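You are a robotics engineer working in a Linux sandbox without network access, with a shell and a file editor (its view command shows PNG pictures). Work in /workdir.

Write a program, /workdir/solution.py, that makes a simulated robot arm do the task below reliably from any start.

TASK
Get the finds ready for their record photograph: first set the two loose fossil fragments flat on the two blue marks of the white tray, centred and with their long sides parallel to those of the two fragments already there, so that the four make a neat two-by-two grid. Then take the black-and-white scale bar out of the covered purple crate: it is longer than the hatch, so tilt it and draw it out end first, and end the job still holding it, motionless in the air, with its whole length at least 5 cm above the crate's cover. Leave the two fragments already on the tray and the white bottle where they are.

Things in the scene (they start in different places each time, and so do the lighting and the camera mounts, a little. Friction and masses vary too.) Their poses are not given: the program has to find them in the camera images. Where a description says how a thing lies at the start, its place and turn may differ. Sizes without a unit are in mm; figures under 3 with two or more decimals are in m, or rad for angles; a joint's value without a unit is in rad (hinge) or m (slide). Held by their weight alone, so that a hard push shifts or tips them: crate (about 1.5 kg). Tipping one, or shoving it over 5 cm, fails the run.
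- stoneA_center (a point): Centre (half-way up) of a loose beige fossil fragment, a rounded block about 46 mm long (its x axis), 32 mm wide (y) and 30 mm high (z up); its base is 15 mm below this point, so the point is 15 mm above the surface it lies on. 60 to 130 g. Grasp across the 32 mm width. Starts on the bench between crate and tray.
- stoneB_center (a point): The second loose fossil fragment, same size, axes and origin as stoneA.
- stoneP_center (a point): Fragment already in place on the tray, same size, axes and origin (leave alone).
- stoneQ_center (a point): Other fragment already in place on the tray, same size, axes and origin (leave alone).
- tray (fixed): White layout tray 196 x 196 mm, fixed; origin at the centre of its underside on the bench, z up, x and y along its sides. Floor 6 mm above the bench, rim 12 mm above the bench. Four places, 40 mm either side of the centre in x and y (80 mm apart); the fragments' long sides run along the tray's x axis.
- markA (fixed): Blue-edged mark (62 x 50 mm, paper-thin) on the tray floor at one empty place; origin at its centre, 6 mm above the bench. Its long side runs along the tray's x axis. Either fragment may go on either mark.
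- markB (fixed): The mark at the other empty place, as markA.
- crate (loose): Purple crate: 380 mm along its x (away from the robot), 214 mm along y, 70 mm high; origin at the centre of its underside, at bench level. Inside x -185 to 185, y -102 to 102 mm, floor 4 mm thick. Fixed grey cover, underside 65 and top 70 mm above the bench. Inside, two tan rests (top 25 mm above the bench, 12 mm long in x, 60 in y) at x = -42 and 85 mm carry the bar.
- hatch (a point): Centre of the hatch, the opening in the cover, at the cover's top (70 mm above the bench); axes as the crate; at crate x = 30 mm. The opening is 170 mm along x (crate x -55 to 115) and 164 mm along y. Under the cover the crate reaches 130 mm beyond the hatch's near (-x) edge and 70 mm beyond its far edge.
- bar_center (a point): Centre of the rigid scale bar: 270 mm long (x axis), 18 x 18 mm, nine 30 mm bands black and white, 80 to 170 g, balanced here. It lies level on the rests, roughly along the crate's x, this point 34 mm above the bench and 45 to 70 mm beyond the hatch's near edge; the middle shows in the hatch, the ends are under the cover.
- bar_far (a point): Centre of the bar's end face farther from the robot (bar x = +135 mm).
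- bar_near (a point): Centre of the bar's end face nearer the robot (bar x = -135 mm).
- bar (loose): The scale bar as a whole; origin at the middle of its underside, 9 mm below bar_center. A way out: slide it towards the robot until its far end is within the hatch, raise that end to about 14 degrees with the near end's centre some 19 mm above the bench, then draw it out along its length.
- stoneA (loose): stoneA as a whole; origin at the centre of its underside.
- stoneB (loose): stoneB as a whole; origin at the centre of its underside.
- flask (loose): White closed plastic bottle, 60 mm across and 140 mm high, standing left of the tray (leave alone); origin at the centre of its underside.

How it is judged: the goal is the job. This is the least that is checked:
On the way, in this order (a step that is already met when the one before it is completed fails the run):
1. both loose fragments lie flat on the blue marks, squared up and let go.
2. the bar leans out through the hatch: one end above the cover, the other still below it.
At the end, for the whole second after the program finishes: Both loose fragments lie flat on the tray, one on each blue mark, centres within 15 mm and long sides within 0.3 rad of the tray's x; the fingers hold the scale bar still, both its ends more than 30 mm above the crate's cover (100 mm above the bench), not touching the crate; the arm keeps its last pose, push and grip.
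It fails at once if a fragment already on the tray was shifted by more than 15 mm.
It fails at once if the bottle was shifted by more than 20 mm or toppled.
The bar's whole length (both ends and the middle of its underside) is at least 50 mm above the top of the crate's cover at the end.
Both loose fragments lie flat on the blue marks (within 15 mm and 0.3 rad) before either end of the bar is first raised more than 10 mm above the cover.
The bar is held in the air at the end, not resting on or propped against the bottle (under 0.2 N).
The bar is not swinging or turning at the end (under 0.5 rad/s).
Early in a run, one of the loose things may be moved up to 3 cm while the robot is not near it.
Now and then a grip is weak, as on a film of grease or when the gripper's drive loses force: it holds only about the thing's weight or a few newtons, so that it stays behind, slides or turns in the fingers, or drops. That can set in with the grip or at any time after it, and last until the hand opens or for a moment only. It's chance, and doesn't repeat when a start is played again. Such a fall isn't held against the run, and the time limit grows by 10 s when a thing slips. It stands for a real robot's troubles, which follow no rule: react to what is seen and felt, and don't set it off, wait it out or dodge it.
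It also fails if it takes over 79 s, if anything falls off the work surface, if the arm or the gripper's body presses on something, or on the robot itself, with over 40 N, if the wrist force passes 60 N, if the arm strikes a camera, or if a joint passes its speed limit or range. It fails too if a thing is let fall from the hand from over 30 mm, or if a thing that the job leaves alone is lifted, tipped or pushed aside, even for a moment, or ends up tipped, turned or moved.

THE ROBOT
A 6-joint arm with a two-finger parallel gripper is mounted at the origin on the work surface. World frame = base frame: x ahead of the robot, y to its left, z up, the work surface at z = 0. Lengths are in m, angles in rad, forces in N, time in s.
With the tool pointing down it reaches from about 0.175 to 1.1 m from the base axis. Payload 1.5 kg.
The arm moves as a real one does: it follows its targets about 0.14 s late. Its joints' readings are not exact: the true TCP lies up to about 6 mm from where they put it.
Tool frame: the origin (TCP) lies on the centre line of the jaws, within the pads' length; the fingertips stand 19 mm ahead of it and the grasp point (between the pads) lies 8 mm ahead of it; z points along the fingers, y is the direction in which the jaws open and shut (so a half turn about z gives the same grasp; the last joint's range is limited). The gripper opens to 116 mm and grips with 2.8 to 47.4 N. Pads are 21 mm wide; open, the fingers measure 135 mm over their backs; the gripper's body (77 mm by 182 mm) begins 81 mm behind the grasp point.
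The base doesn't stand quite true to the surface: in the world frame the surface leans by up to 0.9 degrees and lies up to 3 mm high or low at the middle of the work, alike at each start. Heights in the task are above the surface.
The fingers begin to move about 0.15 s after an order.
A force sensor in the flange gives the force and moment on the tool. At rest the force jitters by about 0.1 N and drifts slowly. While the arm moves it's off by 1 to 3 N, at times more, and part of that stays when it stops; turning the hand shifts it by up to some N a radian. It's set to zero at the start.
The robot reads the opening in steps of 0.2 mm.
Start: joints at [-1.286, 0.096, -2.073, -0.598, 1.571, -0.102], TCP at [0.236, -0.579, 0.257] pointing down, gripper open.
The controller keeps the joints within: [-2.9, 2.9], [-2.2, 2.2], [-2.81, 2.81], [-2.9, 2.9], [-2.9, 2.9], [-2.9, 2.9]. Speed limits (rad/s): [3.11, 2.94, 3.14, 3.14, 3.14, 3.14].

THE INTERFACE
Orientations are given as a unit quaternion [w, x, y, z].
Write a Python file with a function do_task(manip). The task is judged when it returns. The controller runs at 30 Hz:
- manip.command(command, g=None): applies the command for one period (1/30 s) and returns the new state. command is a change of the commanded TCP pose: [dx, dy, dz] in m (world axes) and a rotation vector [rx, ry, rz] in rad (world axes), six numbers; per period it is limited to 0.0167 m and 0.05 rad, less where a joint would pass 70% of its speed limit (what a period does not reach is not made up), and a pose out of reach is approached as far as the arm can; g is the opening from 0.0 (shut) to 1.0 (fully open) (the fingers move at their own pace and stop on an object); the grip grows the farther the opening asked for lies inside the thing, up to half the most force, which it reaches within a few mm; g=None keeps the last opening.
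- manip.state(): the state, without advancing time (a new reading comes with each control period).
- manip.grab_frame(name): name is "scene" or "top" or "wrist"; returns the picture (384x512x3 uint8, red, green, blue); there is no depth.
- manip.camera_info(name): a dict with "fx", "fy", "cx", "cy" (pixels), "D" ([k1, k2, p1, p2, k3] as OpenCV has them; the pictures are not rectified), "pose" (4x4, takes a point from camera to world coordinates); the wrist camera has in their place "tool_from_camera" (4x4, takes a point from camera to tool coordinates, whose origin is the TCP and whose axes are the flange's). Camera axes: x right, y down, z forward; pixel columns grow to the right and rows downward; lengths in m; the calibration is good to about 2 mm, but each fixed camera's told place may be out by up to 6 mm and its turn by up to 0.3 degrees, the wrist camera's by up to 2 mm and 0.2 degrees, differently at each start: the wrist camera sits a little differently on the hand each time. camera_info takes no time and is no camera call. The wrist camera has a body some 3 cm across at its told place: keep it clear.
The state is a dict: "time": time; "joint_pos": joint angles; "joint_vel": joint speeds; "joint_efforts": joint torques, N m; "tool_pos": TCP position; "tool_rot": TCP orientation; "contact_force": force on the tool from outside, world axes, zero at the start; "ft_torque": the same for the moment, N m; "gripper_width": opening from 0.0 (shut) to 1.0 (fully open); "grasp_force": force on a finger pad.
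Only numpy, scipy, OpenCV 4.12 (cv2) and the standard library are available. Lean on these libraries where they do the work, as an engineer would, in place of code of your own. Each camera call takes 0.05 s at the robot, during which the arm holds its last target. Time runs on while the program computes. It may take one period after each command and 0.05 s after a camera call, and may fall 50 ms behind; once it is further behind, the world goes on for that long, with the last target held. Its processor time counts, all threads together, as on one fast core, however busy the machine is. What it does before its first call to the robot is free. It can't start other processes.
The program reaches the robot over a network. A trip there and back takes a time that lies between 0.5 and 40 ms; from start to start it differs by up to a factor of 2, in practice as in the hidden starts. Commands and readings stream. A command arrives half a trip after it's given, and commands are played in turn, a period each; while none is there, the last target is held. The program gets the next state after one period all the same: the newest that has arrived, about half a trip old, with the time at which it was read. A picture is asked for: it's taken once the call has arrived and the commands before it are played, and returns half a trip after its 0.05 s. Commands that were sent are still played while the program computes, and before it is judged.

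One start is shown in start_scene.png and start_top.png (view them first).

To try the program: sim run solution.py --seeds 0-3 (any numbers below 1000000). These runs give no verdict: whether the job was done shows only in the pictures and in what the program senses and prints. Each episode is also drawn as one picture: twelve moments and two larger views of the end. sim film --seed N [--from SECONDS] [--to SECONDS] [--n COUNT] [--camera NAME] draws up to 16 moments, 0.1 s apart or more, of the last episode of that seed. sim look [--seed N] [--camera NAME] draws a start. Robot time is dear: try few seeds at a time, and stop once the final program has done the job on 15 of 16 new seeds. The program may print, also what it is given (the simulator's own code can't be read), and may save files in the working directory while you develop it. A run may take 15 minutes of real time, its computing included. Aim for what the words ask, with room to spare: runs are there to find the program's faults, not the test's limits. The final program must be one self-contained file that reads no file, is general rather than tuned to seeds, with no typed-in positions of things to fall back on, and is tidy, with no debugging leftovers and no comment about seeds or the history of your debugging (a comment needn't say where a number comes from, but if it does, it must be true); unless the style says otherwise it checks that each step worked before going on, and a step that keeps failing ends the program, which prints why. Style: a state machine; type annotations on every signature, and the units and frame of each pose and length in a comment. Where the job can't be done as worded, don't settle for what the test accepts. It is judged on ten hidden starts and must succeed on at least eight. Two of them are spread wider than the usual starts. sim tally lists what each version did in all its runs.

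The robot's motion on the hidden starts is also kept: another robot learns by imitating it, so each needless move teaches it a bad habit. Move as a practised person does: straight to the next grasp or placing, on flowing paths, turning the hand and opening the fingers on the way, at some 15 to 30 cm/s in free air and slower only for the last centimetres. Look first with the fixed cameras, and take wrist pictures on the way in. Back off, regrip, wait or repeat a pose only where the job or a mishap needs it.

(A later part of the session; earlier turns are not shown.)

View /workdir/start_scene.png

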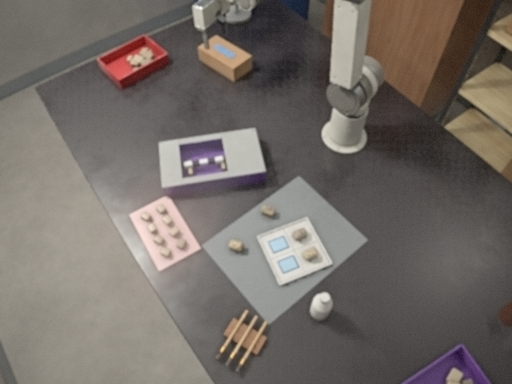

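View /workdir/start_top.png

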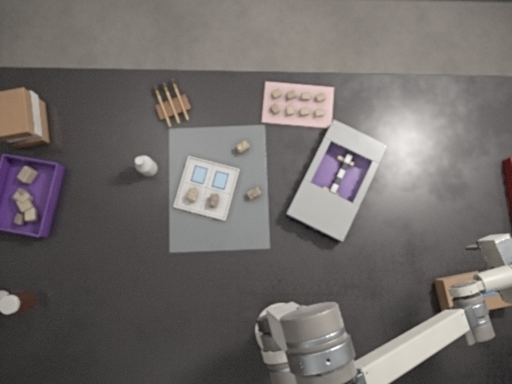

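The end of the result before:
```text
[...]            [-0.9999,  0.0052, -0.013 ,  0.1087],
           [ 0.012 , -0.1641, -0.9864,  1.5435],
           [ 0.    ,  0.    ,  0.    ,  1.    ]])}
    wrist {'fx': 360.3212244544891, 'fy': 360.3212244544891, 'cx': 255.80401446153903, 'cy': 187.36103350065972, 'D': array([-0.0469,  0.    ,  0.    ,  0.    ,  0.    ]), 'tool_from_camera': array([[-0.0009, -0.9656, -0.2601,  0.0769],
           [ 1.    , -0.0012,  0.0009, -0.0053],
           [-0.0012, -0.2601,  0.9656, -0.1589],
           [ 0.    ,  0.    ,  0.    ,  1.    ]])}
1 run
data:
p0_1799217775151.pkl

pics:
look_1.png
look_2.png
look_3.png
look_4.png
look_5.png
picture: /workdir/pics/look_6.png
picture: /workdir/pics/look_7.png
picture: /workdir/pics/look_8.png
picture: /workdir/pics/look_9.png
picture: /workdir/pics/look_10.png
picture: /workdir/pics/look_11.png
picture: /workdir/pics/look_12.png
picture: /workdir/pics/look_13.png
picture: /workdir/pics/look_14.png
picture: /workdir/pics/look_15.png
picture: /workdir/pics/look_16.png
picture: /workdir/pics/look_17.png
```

```bash
cd /workdir; cat > dev/mont.py <<'E'
import sys,cv2,numpy as np
out=sys.argv[1]; nc=int(sys.argv[2]); ims=[cv2.imread(f) for f in sys.argv[3:]]
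while len(ims)%nc: ims.append(ims[0]*0)
cv2.imwrite(out,np.vstack([np.hstack(ims[i:i+nc]) for i in range(0,len(ims),nc)]))
E
for i in $(seq 6 17); do cp pics/look_$i.png data/top_$((i-6)).png; done
python3 dev/mont.py m.png 3 $(for i in $(seq 0 11); do echo data/top_$i.png; done); python3 -c "
import cv2;print(cv2.imread('data/top_0.png').shape)"
```

View /workdir/m.png

```text
(384, 512, 3)
```

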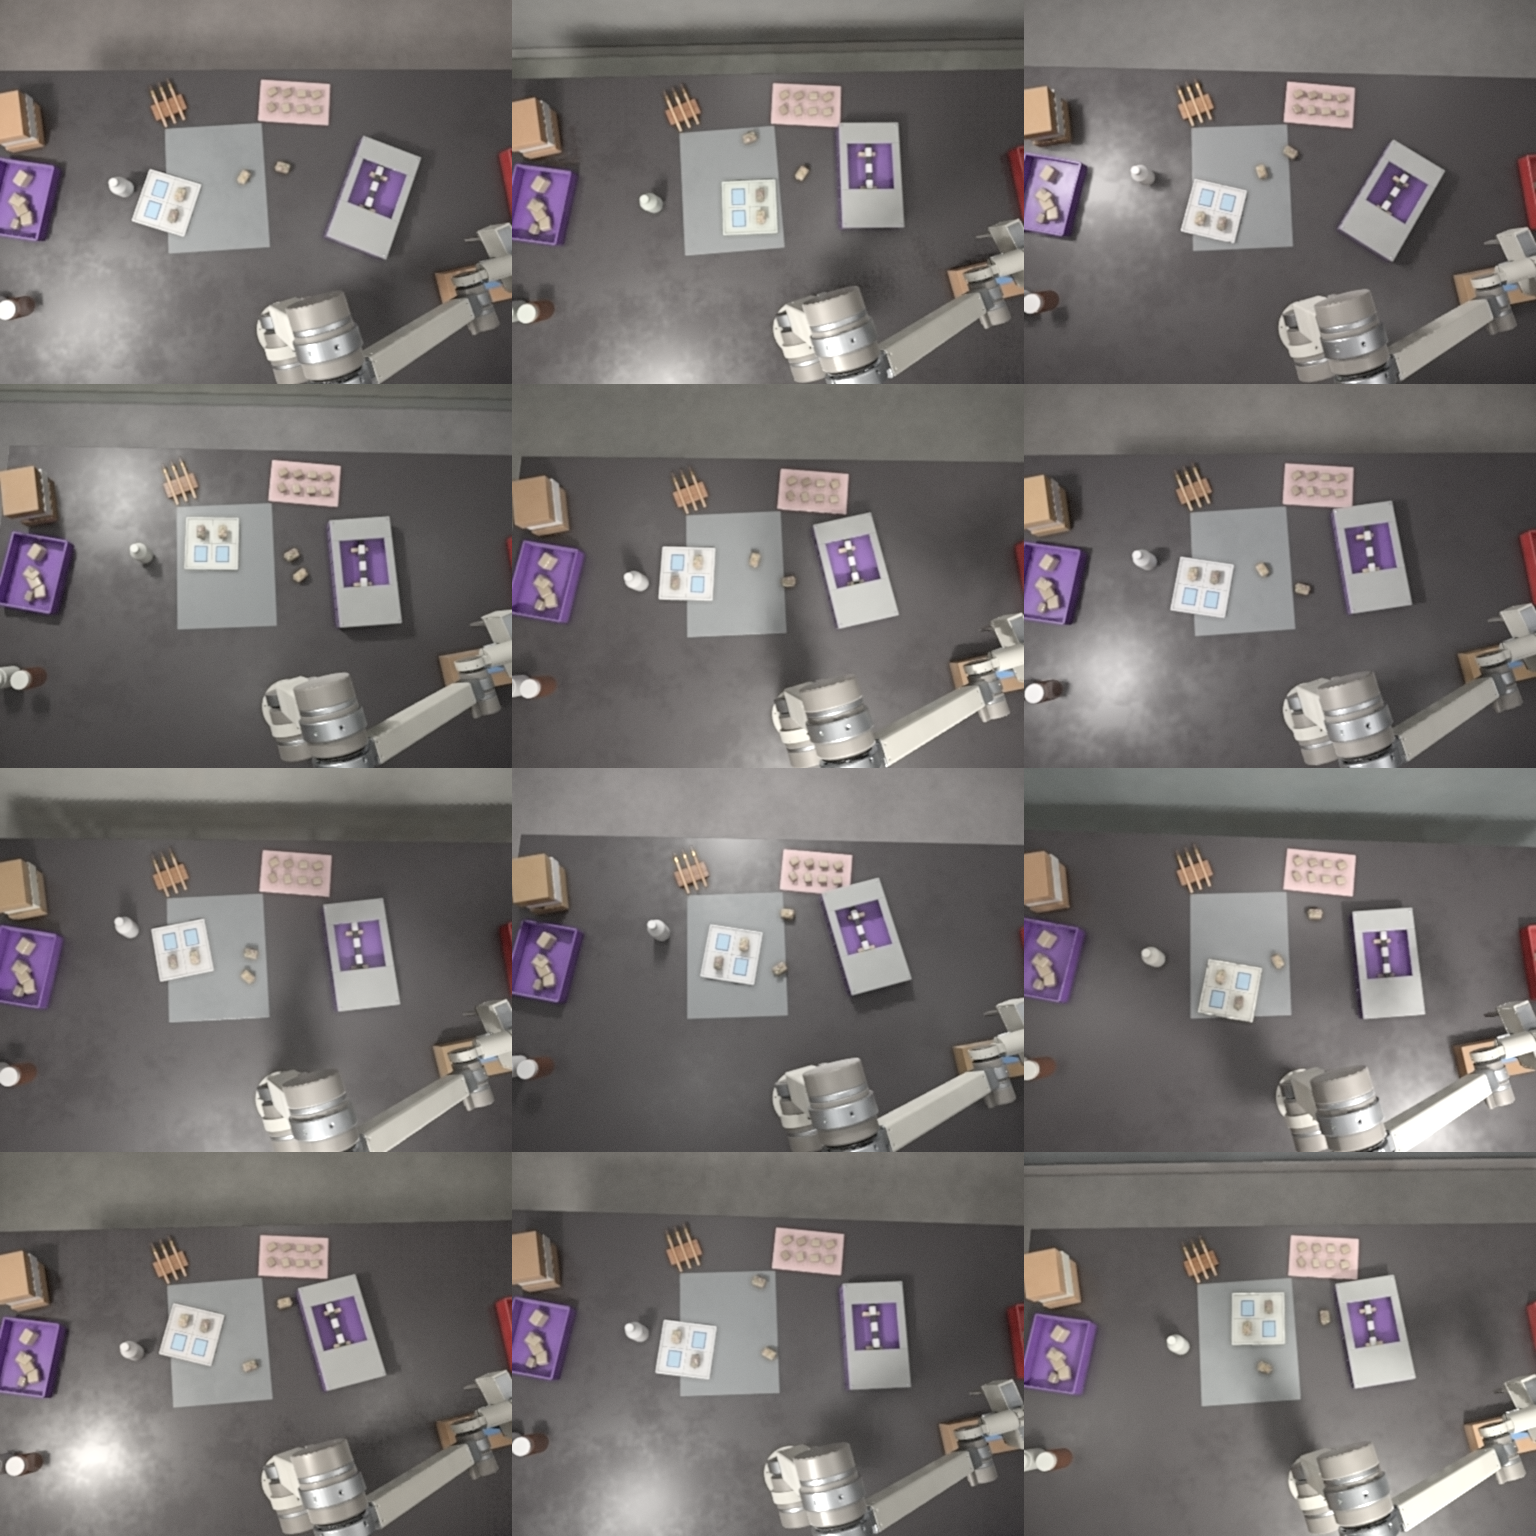

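```bash
cd /workdir; for s in $(seq 12 47); do f=$(sim look --seed $s --camera top | awk '{print $2}'); mv $f data/top_$s.png; done; rm pics/*; cat > dev/bev.py <<'E'
import cv2,numpy as np,pickle,glob,sys
d=pickle.load(open(sorted(glob.glob('data/p0_*'))[0],'rb'))
ci=d['top'][1]
def bev(im,ci,z,res=0.002):
    xs=np.arange(0.92,0.24,-res); ys=np.arange(0.6,-0.6,-res)
    X,Y=np.meshgrid(xs,ys,indexing='ij')
    P=np.stack([X,Y,X*0+z],-1); T=ci['pose']; c=(P-T[:3,3])@T[:3,:3]
    n=c[...,:2]/c[...,2:]; n*= (1+ci['D'][0]*(n**2).sum(-1,keepdims=True))
    return cv2.remap(im,(n[...,0]*ci['fx']+ci['cx']).astype('f4'),(n[...,1]*ci['fy']+ci['cy']).astype('f4'),cv2.INTER_CUBIC)
for k in range(2):
  ims=[bev(cv2.imread(f'data/top_{s}.png'),ci,0.01) for s in range(12+18*k,30+18*k)]
  cv2.imwrite(f'm{k}.png',np.vstack([np.hstack(ims[i:i+3]) for i in range(0,18,3)]))
E
python3 dev/bev.py
```

View /workdir/m0.png

View /workdir/m1.png

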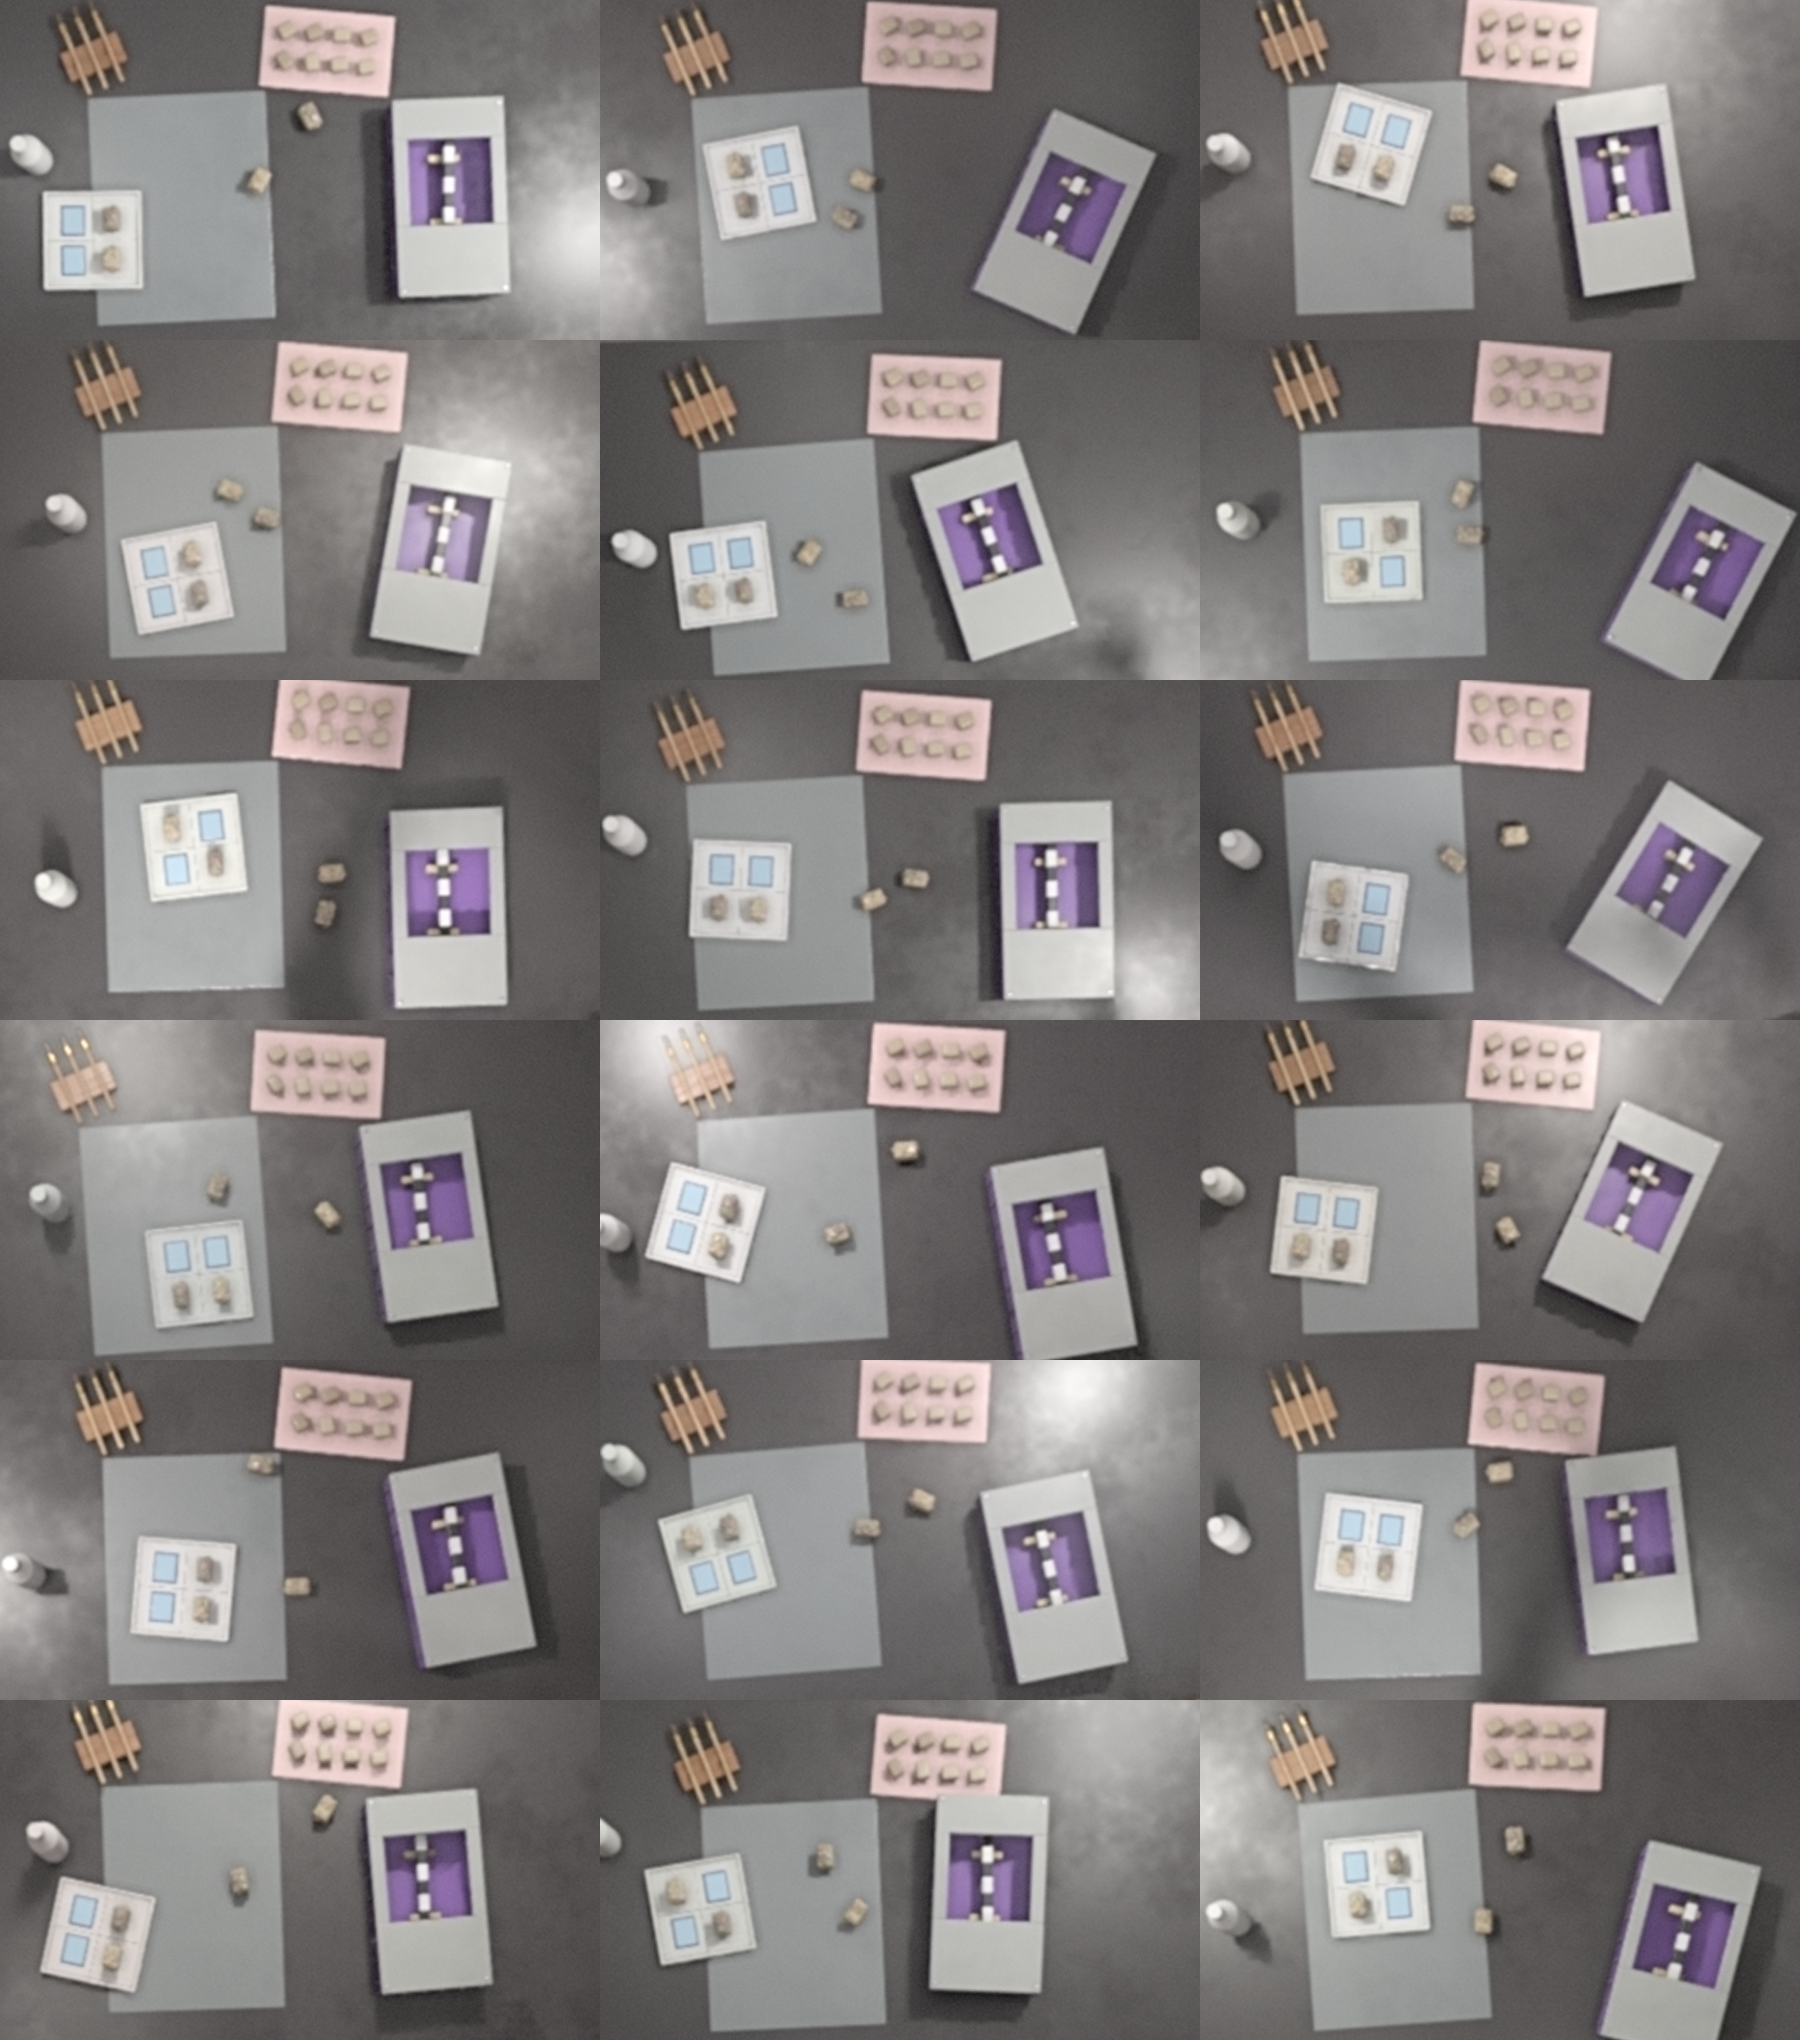

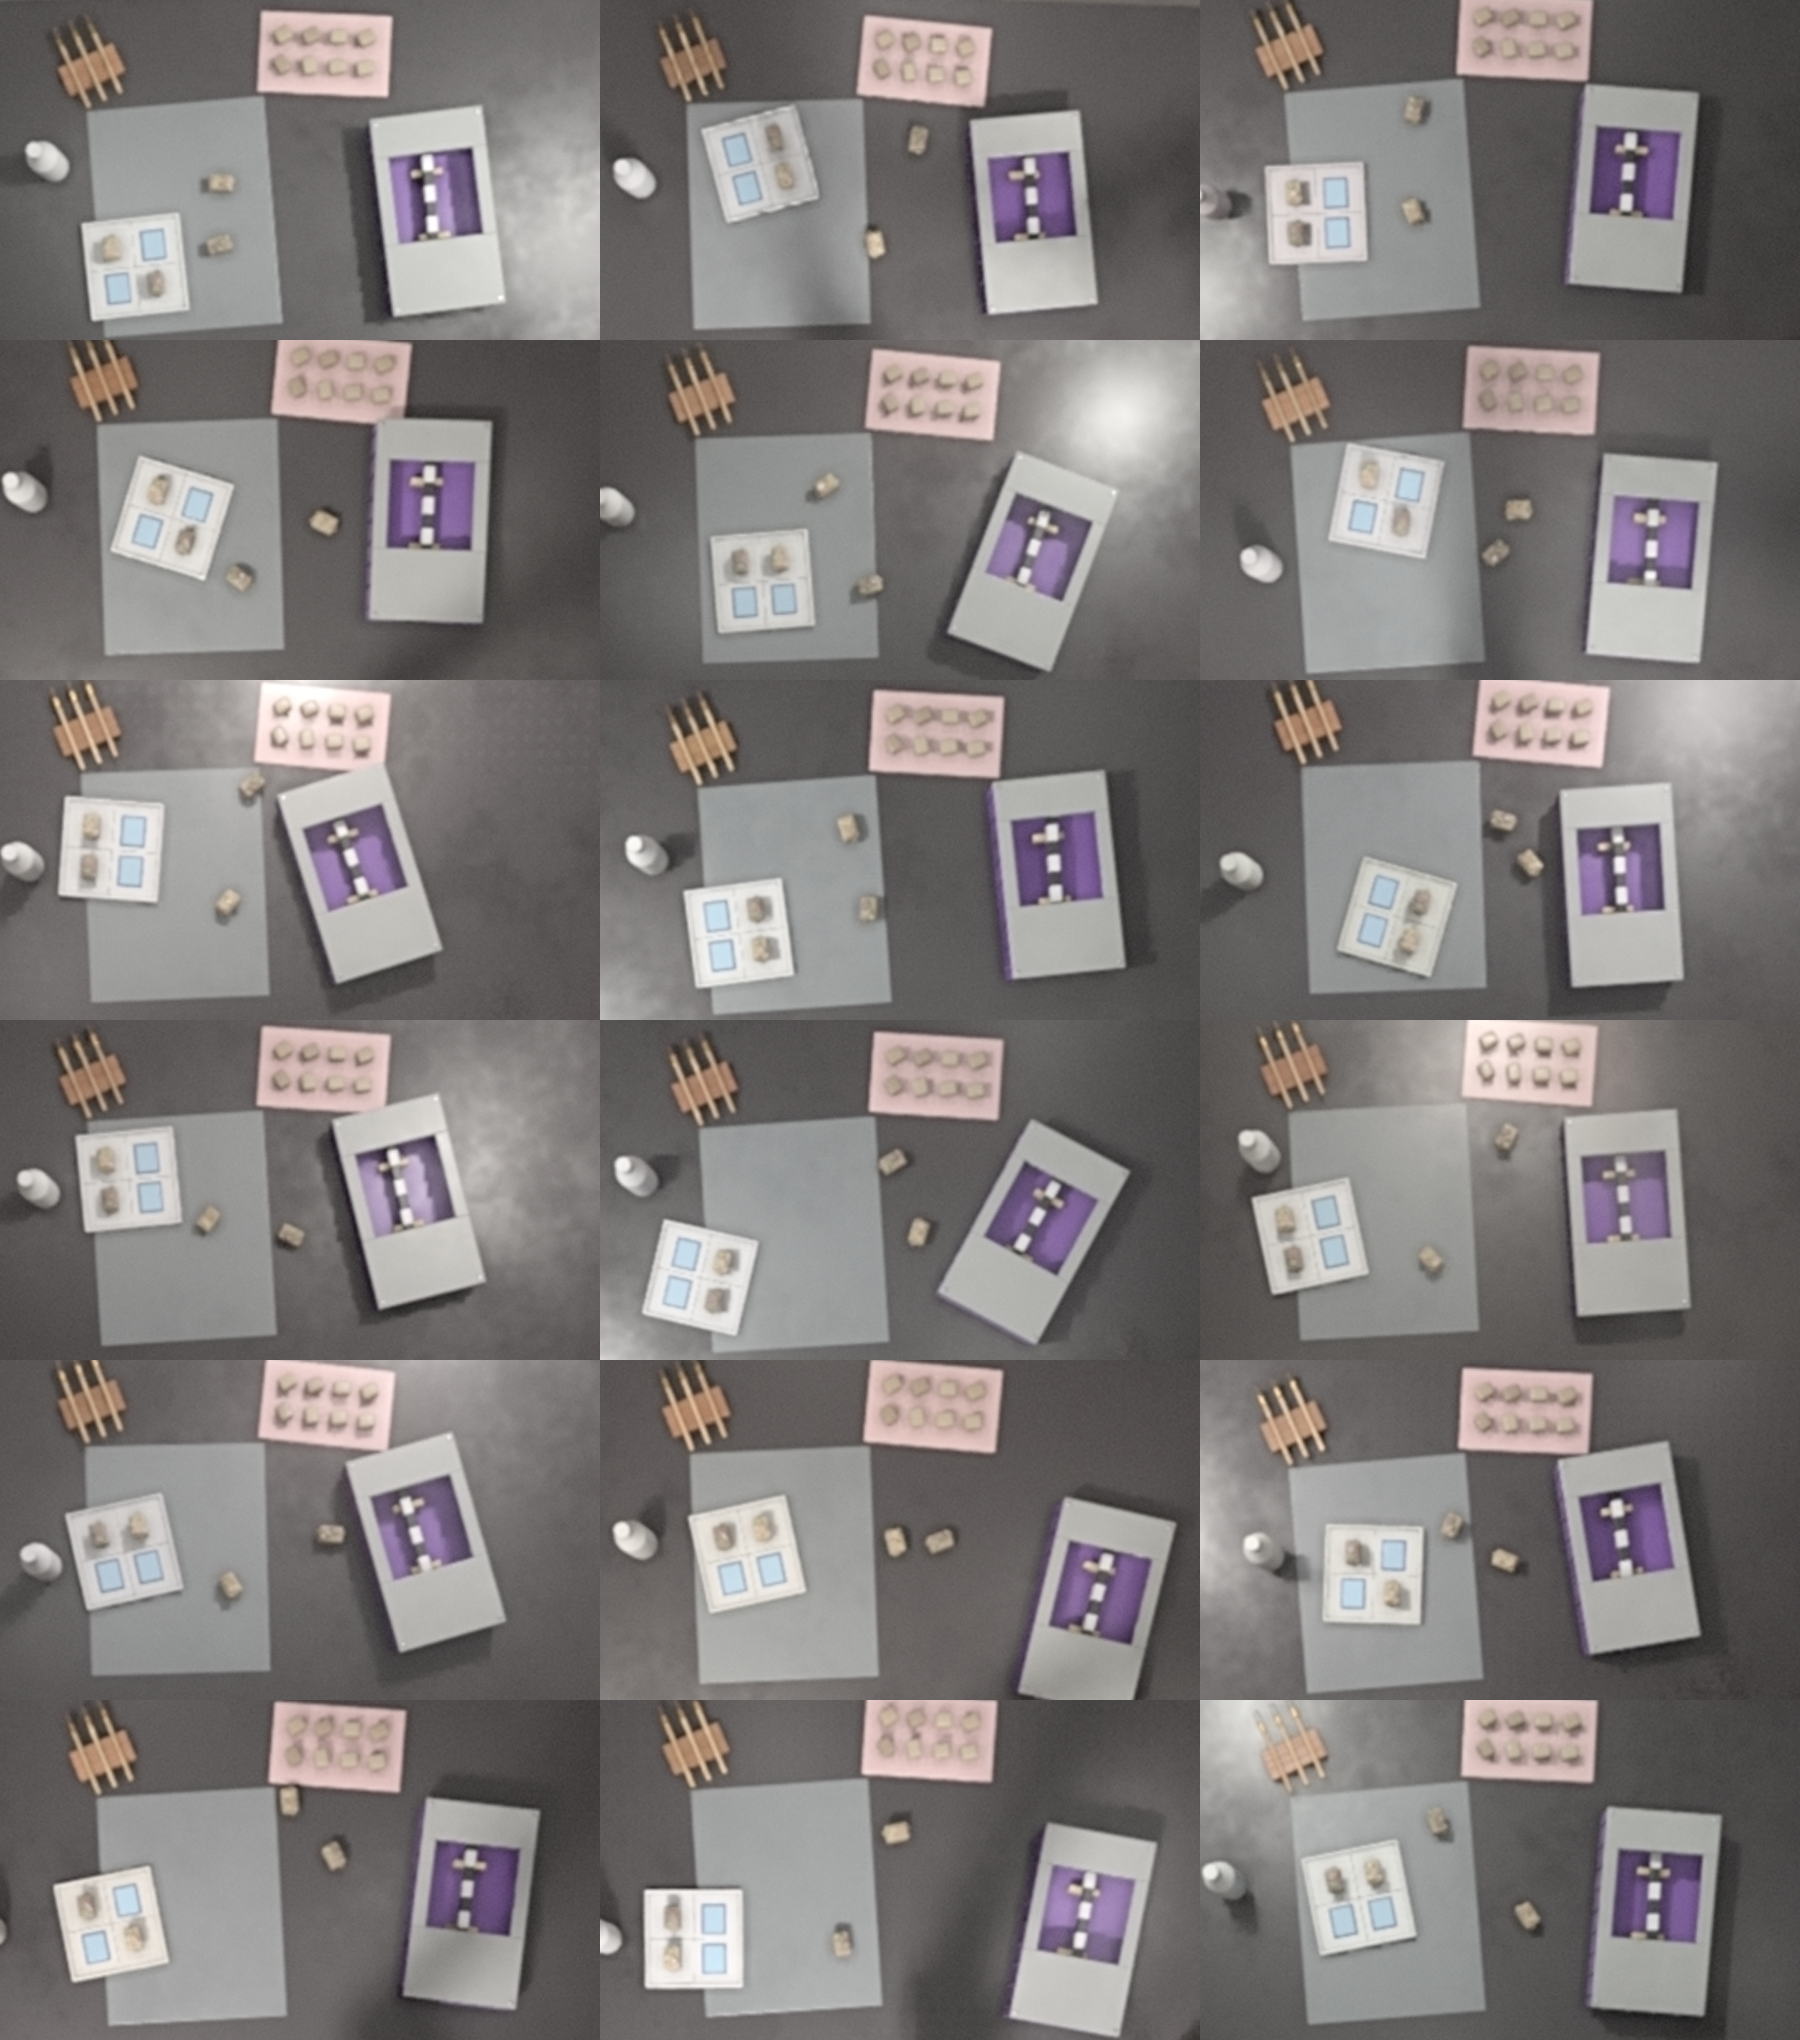

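```bash
cd /workdir; cat > dev/ch.py <<'E'
import cv2,numpy as np
rows=[]
for s in (15,25,36,45,21):
    im=cv2.imread(f'data/top_{s}.png')[70:270,90:450]
    im=cv2.resize(im,None,fx=1.6,fy=1.6,interpolation=cv2.INTER_CUBIC)
    f=cv2.GaussianBlur(im,(0,0),1.5).astype('f4'); b,g,r=f[...,0],f[...,1],f[...,2]; S=b+g+r+30
    v=lambda a:cv2.cvtColor(np.clip(128+a*1500,0,255).astype('u1'),cv2.COLOR_GRAY2BGR)
    rows.append(np.hstack([im,v((r-b)/S),v((r+b-2*g)/S)]))
cv2.imwrite('m.png',np.vstack(rows))
E
python3 dev/ch.py
```

View /workdir/m.png

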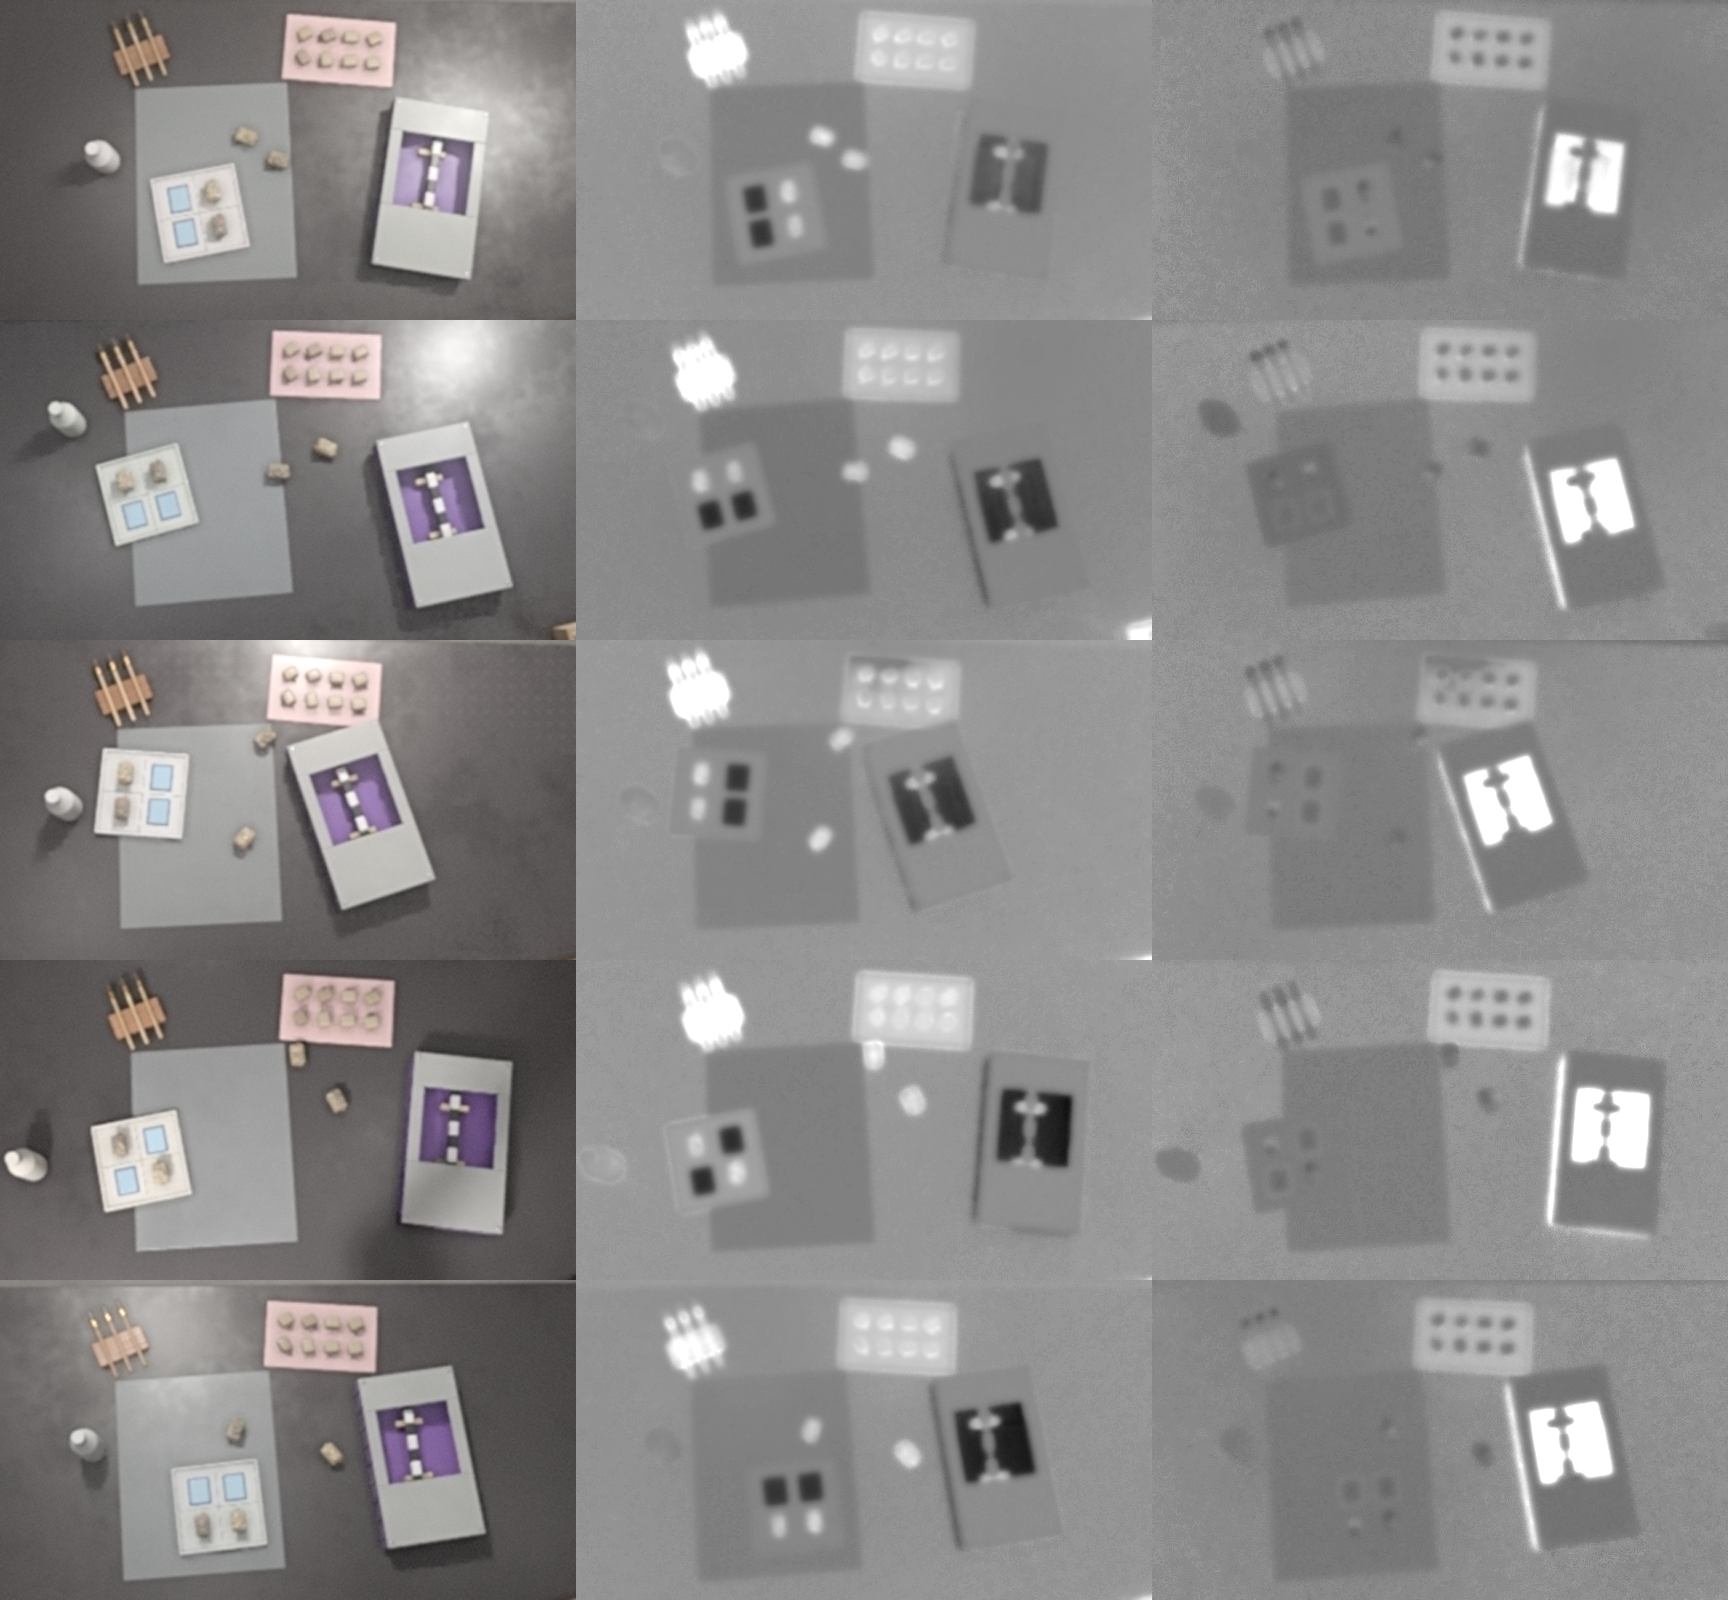

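```bash
cd /workdir; cat > dev/probe1.py <<'E'
import numpy as np, cv2, pickle, time
from scipy.spatial.transform import Rotation as Ro
def do_task(m):
    np.set_printoptions(precision=4,suppress=True)
    log=[];pics=[]
    info={n:m.camera_info(n) for n in ('scene','top','wrist')}
    s=m.state()
    def snap(n,tag):
        a=m.state(); im=m.grab_frame(n); pics.append(dict(cam=n,tag=tag,im=im,before=a,after=m.state(),tick=len(log)))
    snap('top','start'); snap('scene','start')
    ci=info['top']
    def back(u,v,z):
        T=ci['pose']; d=T[:3,:3]@np.array([(u-ci['cx'])/ci['fx'],(v-ci['cy'])/ci['fy'],1]); return T[:3,3]+d*(z-T[2,3])/d[2]
    q=s['tool_rot']; R=Ro.from_quat([*q[1:],q[0]]).as_matrix()
    cur=np.array([*s['tool_pos'],np.arctan2(R[1,0],R[0,0])])
    def step(p,g=None):
        nonlocal cur
        d=p-cur; st=m.command([*d[:3],0,0,d[3]],g); cur=p.copy(); log.append((cur.copy(),g,st)); return st
    def go(p,T,g=None,snaps=(),wait=12):
        a=cur.copy(); p=np.array(p,float); n=int(T*30)
        for i in range(1,n+1):
            u=i/n; step(a+(p-a)*(3*u*u-2*u**3),g)
            if any(int(f*n)==i for f in snaps): snap('wrist','moving')
        for i in range(wait): step(p,g)
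    def touch(zmin):
        f0=m.state()['contact_force'].copy()
        while cur[2]>zmin:
            st=step(cur-[0,0,0.0005,0])
            if st['contact_force'][2]-f0[2]>4: break
        for i in range(8): st=step(cur)
        print('touch',cur,st['tool_pos'],st['contact_force']-f0)
    A=back(244,176,.03);B=back(283,167,.03);Tr=back(167,202,.006);H=back(378,188,.07)
    print(A,B,Tr,H)
    go([H[0],H[1],.22,-.35],2.5); snap('wrist','crate22')
    go([H[0],H[1],.13,-.35],1,0.4,snaps=(.5,)); snap('wrist','crate13')
    go([H[0]-.03,H[1],.10,-.35],.6,0.4); snap('wrist','crate10'); snap('scene','hand')
    go([H[0]-.13,H[1]+.04,.105,-.35],.8,0.); touch(.075)
    go([H[0]-.13,H[1]+.04,.15,-.35],.5,0.6,wait=0)
    go([B[0],B[1],.15,0],2,0.6); snap('wrist','B15')
    go([B[0],B[1],.08,1.2],1.3,0.6); snap('wrist','B08')
    go([A[0],A[1],.08,-.6],1.8,0.6); snap('wrist','A08')
    go([A[0],A[1],.06,-.6],.5,0.6); snap('wrist','A06')
    go([A[0]-.1,A[1],.07,-.3],.8,0.,wait=0)
    go([A[0]-.1,A[1],.035,-.3],.6,0.); touch(0.)
    go([A[0]-.1,A[1],.15,-.3],.8,0.6,wait=0)
    go([Tr[0],Tr[1]-.03,.16,-.3],1.6,0.6,snaps=(.6,)); snap('wrist','tray16')
    go([Tr[0],Tr[1]-.03,.09,-.3],.8,0.6,snaps=(.5,)); snap('wrist','tray09'); snap('scene','hand');snap('top','hand')
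    go([Tr[0],Tr[1]-.03,.17,1.3],1.6,0.6); snap('wrist','tray17')
    pickle.dump(dict(log=log,pics=pics,info=info),open('/workdir/data/p1.pkl','wb'))
E
sim run dev/probe1.py --seeds 0; python3 -c "
import pickle,cv2,numpy as np
d=pickle.load(open('data/p1.pkl','rb'))
ims=[]
for p in d['pics']:
    im=p['im'][...,::-1].copy(); cv2.putText(im,p['tag'],(5,20),0,.6,(0,255,255)); ims.append(im); print(p['tag'],p['before']['time'],p['after']['time'],d['log'][min(p['tick'],len(d['log'])-1)][2]['time'])
while len(ims)%4: ims.append(im*0)
cv2.imwrite('m.png',np.vstack([np.hstack(ims[i:i+4]) for i in range(0,len(ims),4)]))
"
```

View /workdir/m.png

```text
seed 0: stopped at 18.49 s: the force at the wrist passed 60 N (18.49 s)
  peaks (forces smoothed over 0.04 s; joint_speed as a share of its limit): {'wrist_N': 62.39, 'joint_speed': 0.54}
  printed:
    [0.5367 0.1384 0.03  ] [ 0.5692 -0.0025  0.03  ] [0.4473 0.4167 0.006 ] [ 0.4839 -0.3309  0.07  ]
    touch [ 0.3539 -0.2909  0.0955 -0.35  ] [ 0.3556 -0.293   0.0988] [-7.2006  6.2354 26.3296]
seed 0 drawn, picture: /workdir/pics/film_2_0.png
1 run
Traceback (most recent call last):
  File "<string>", line 3, in <module>
    d=pickle.load(open('data/p1.pkl','rb'))
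                  ~~~~^^^^^^^^^^^^^^^^^^^^
FileNotFoundError: [Errno 2] No such file or directory: 'data/p1.pkl'
```

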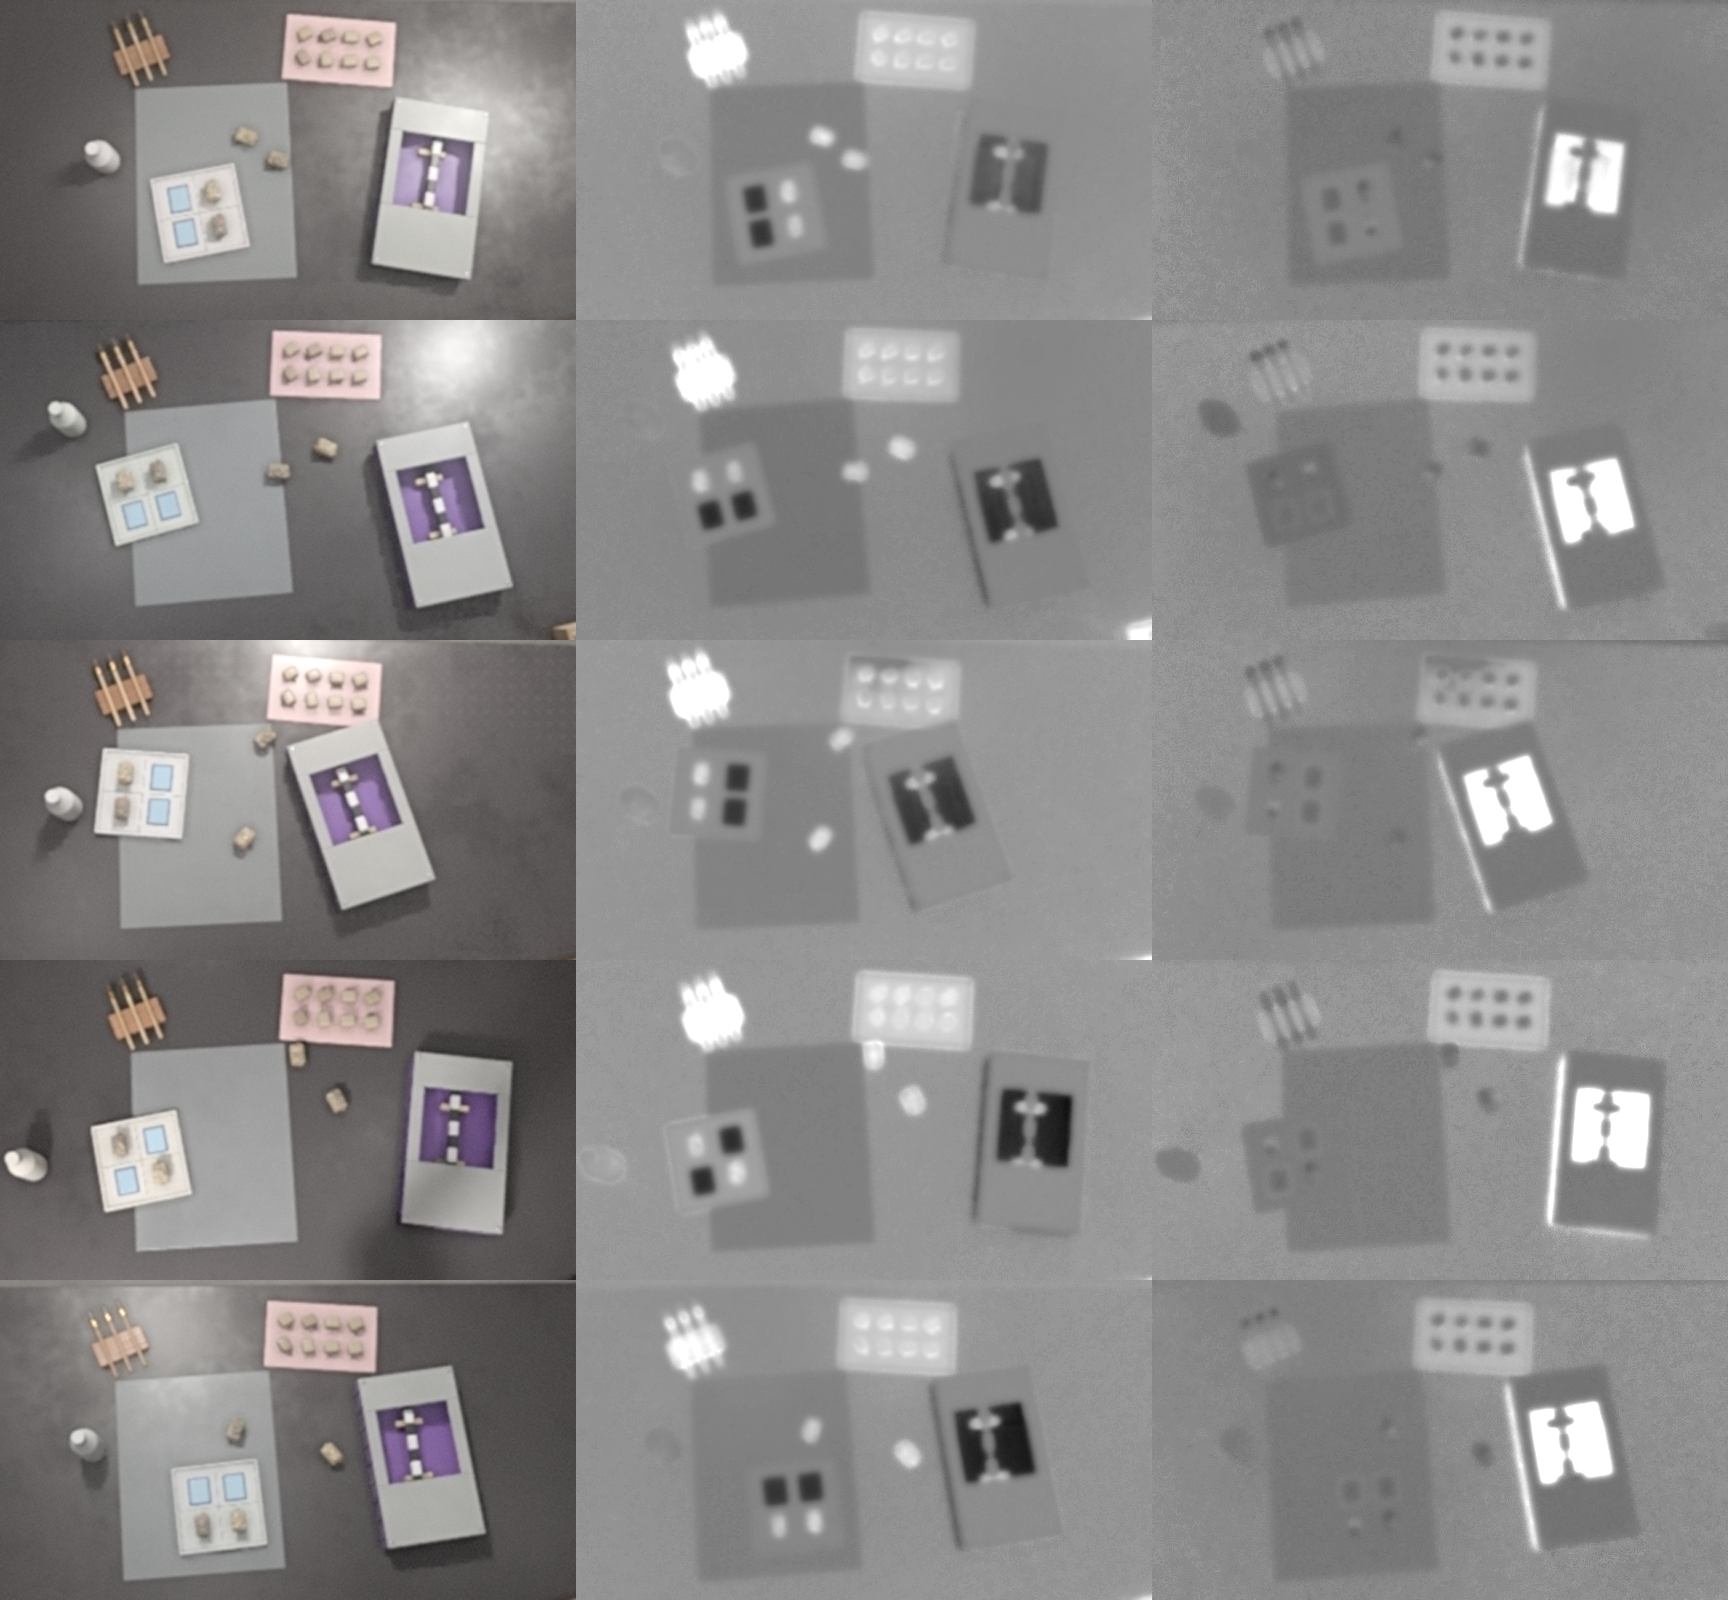

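View /workdir/pics/film_2_0.png

```bash
cd /workdir; sim film --seed 0 --from 3 --to 18.4 --n 16 --camera wrist
```

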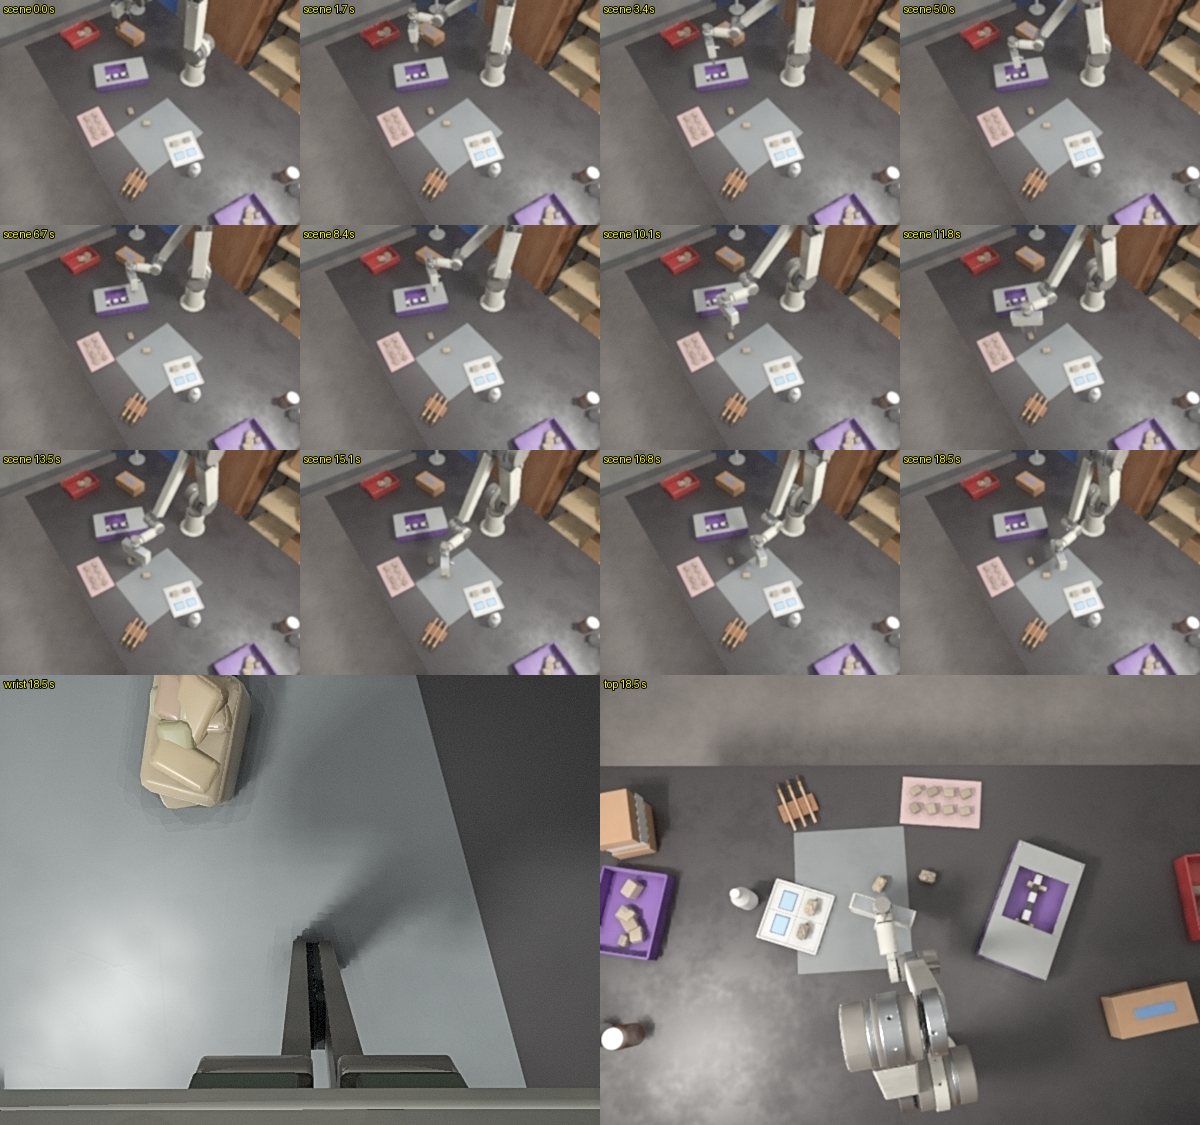

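```text
picture: /workdir/pics/part_0_0.png
```

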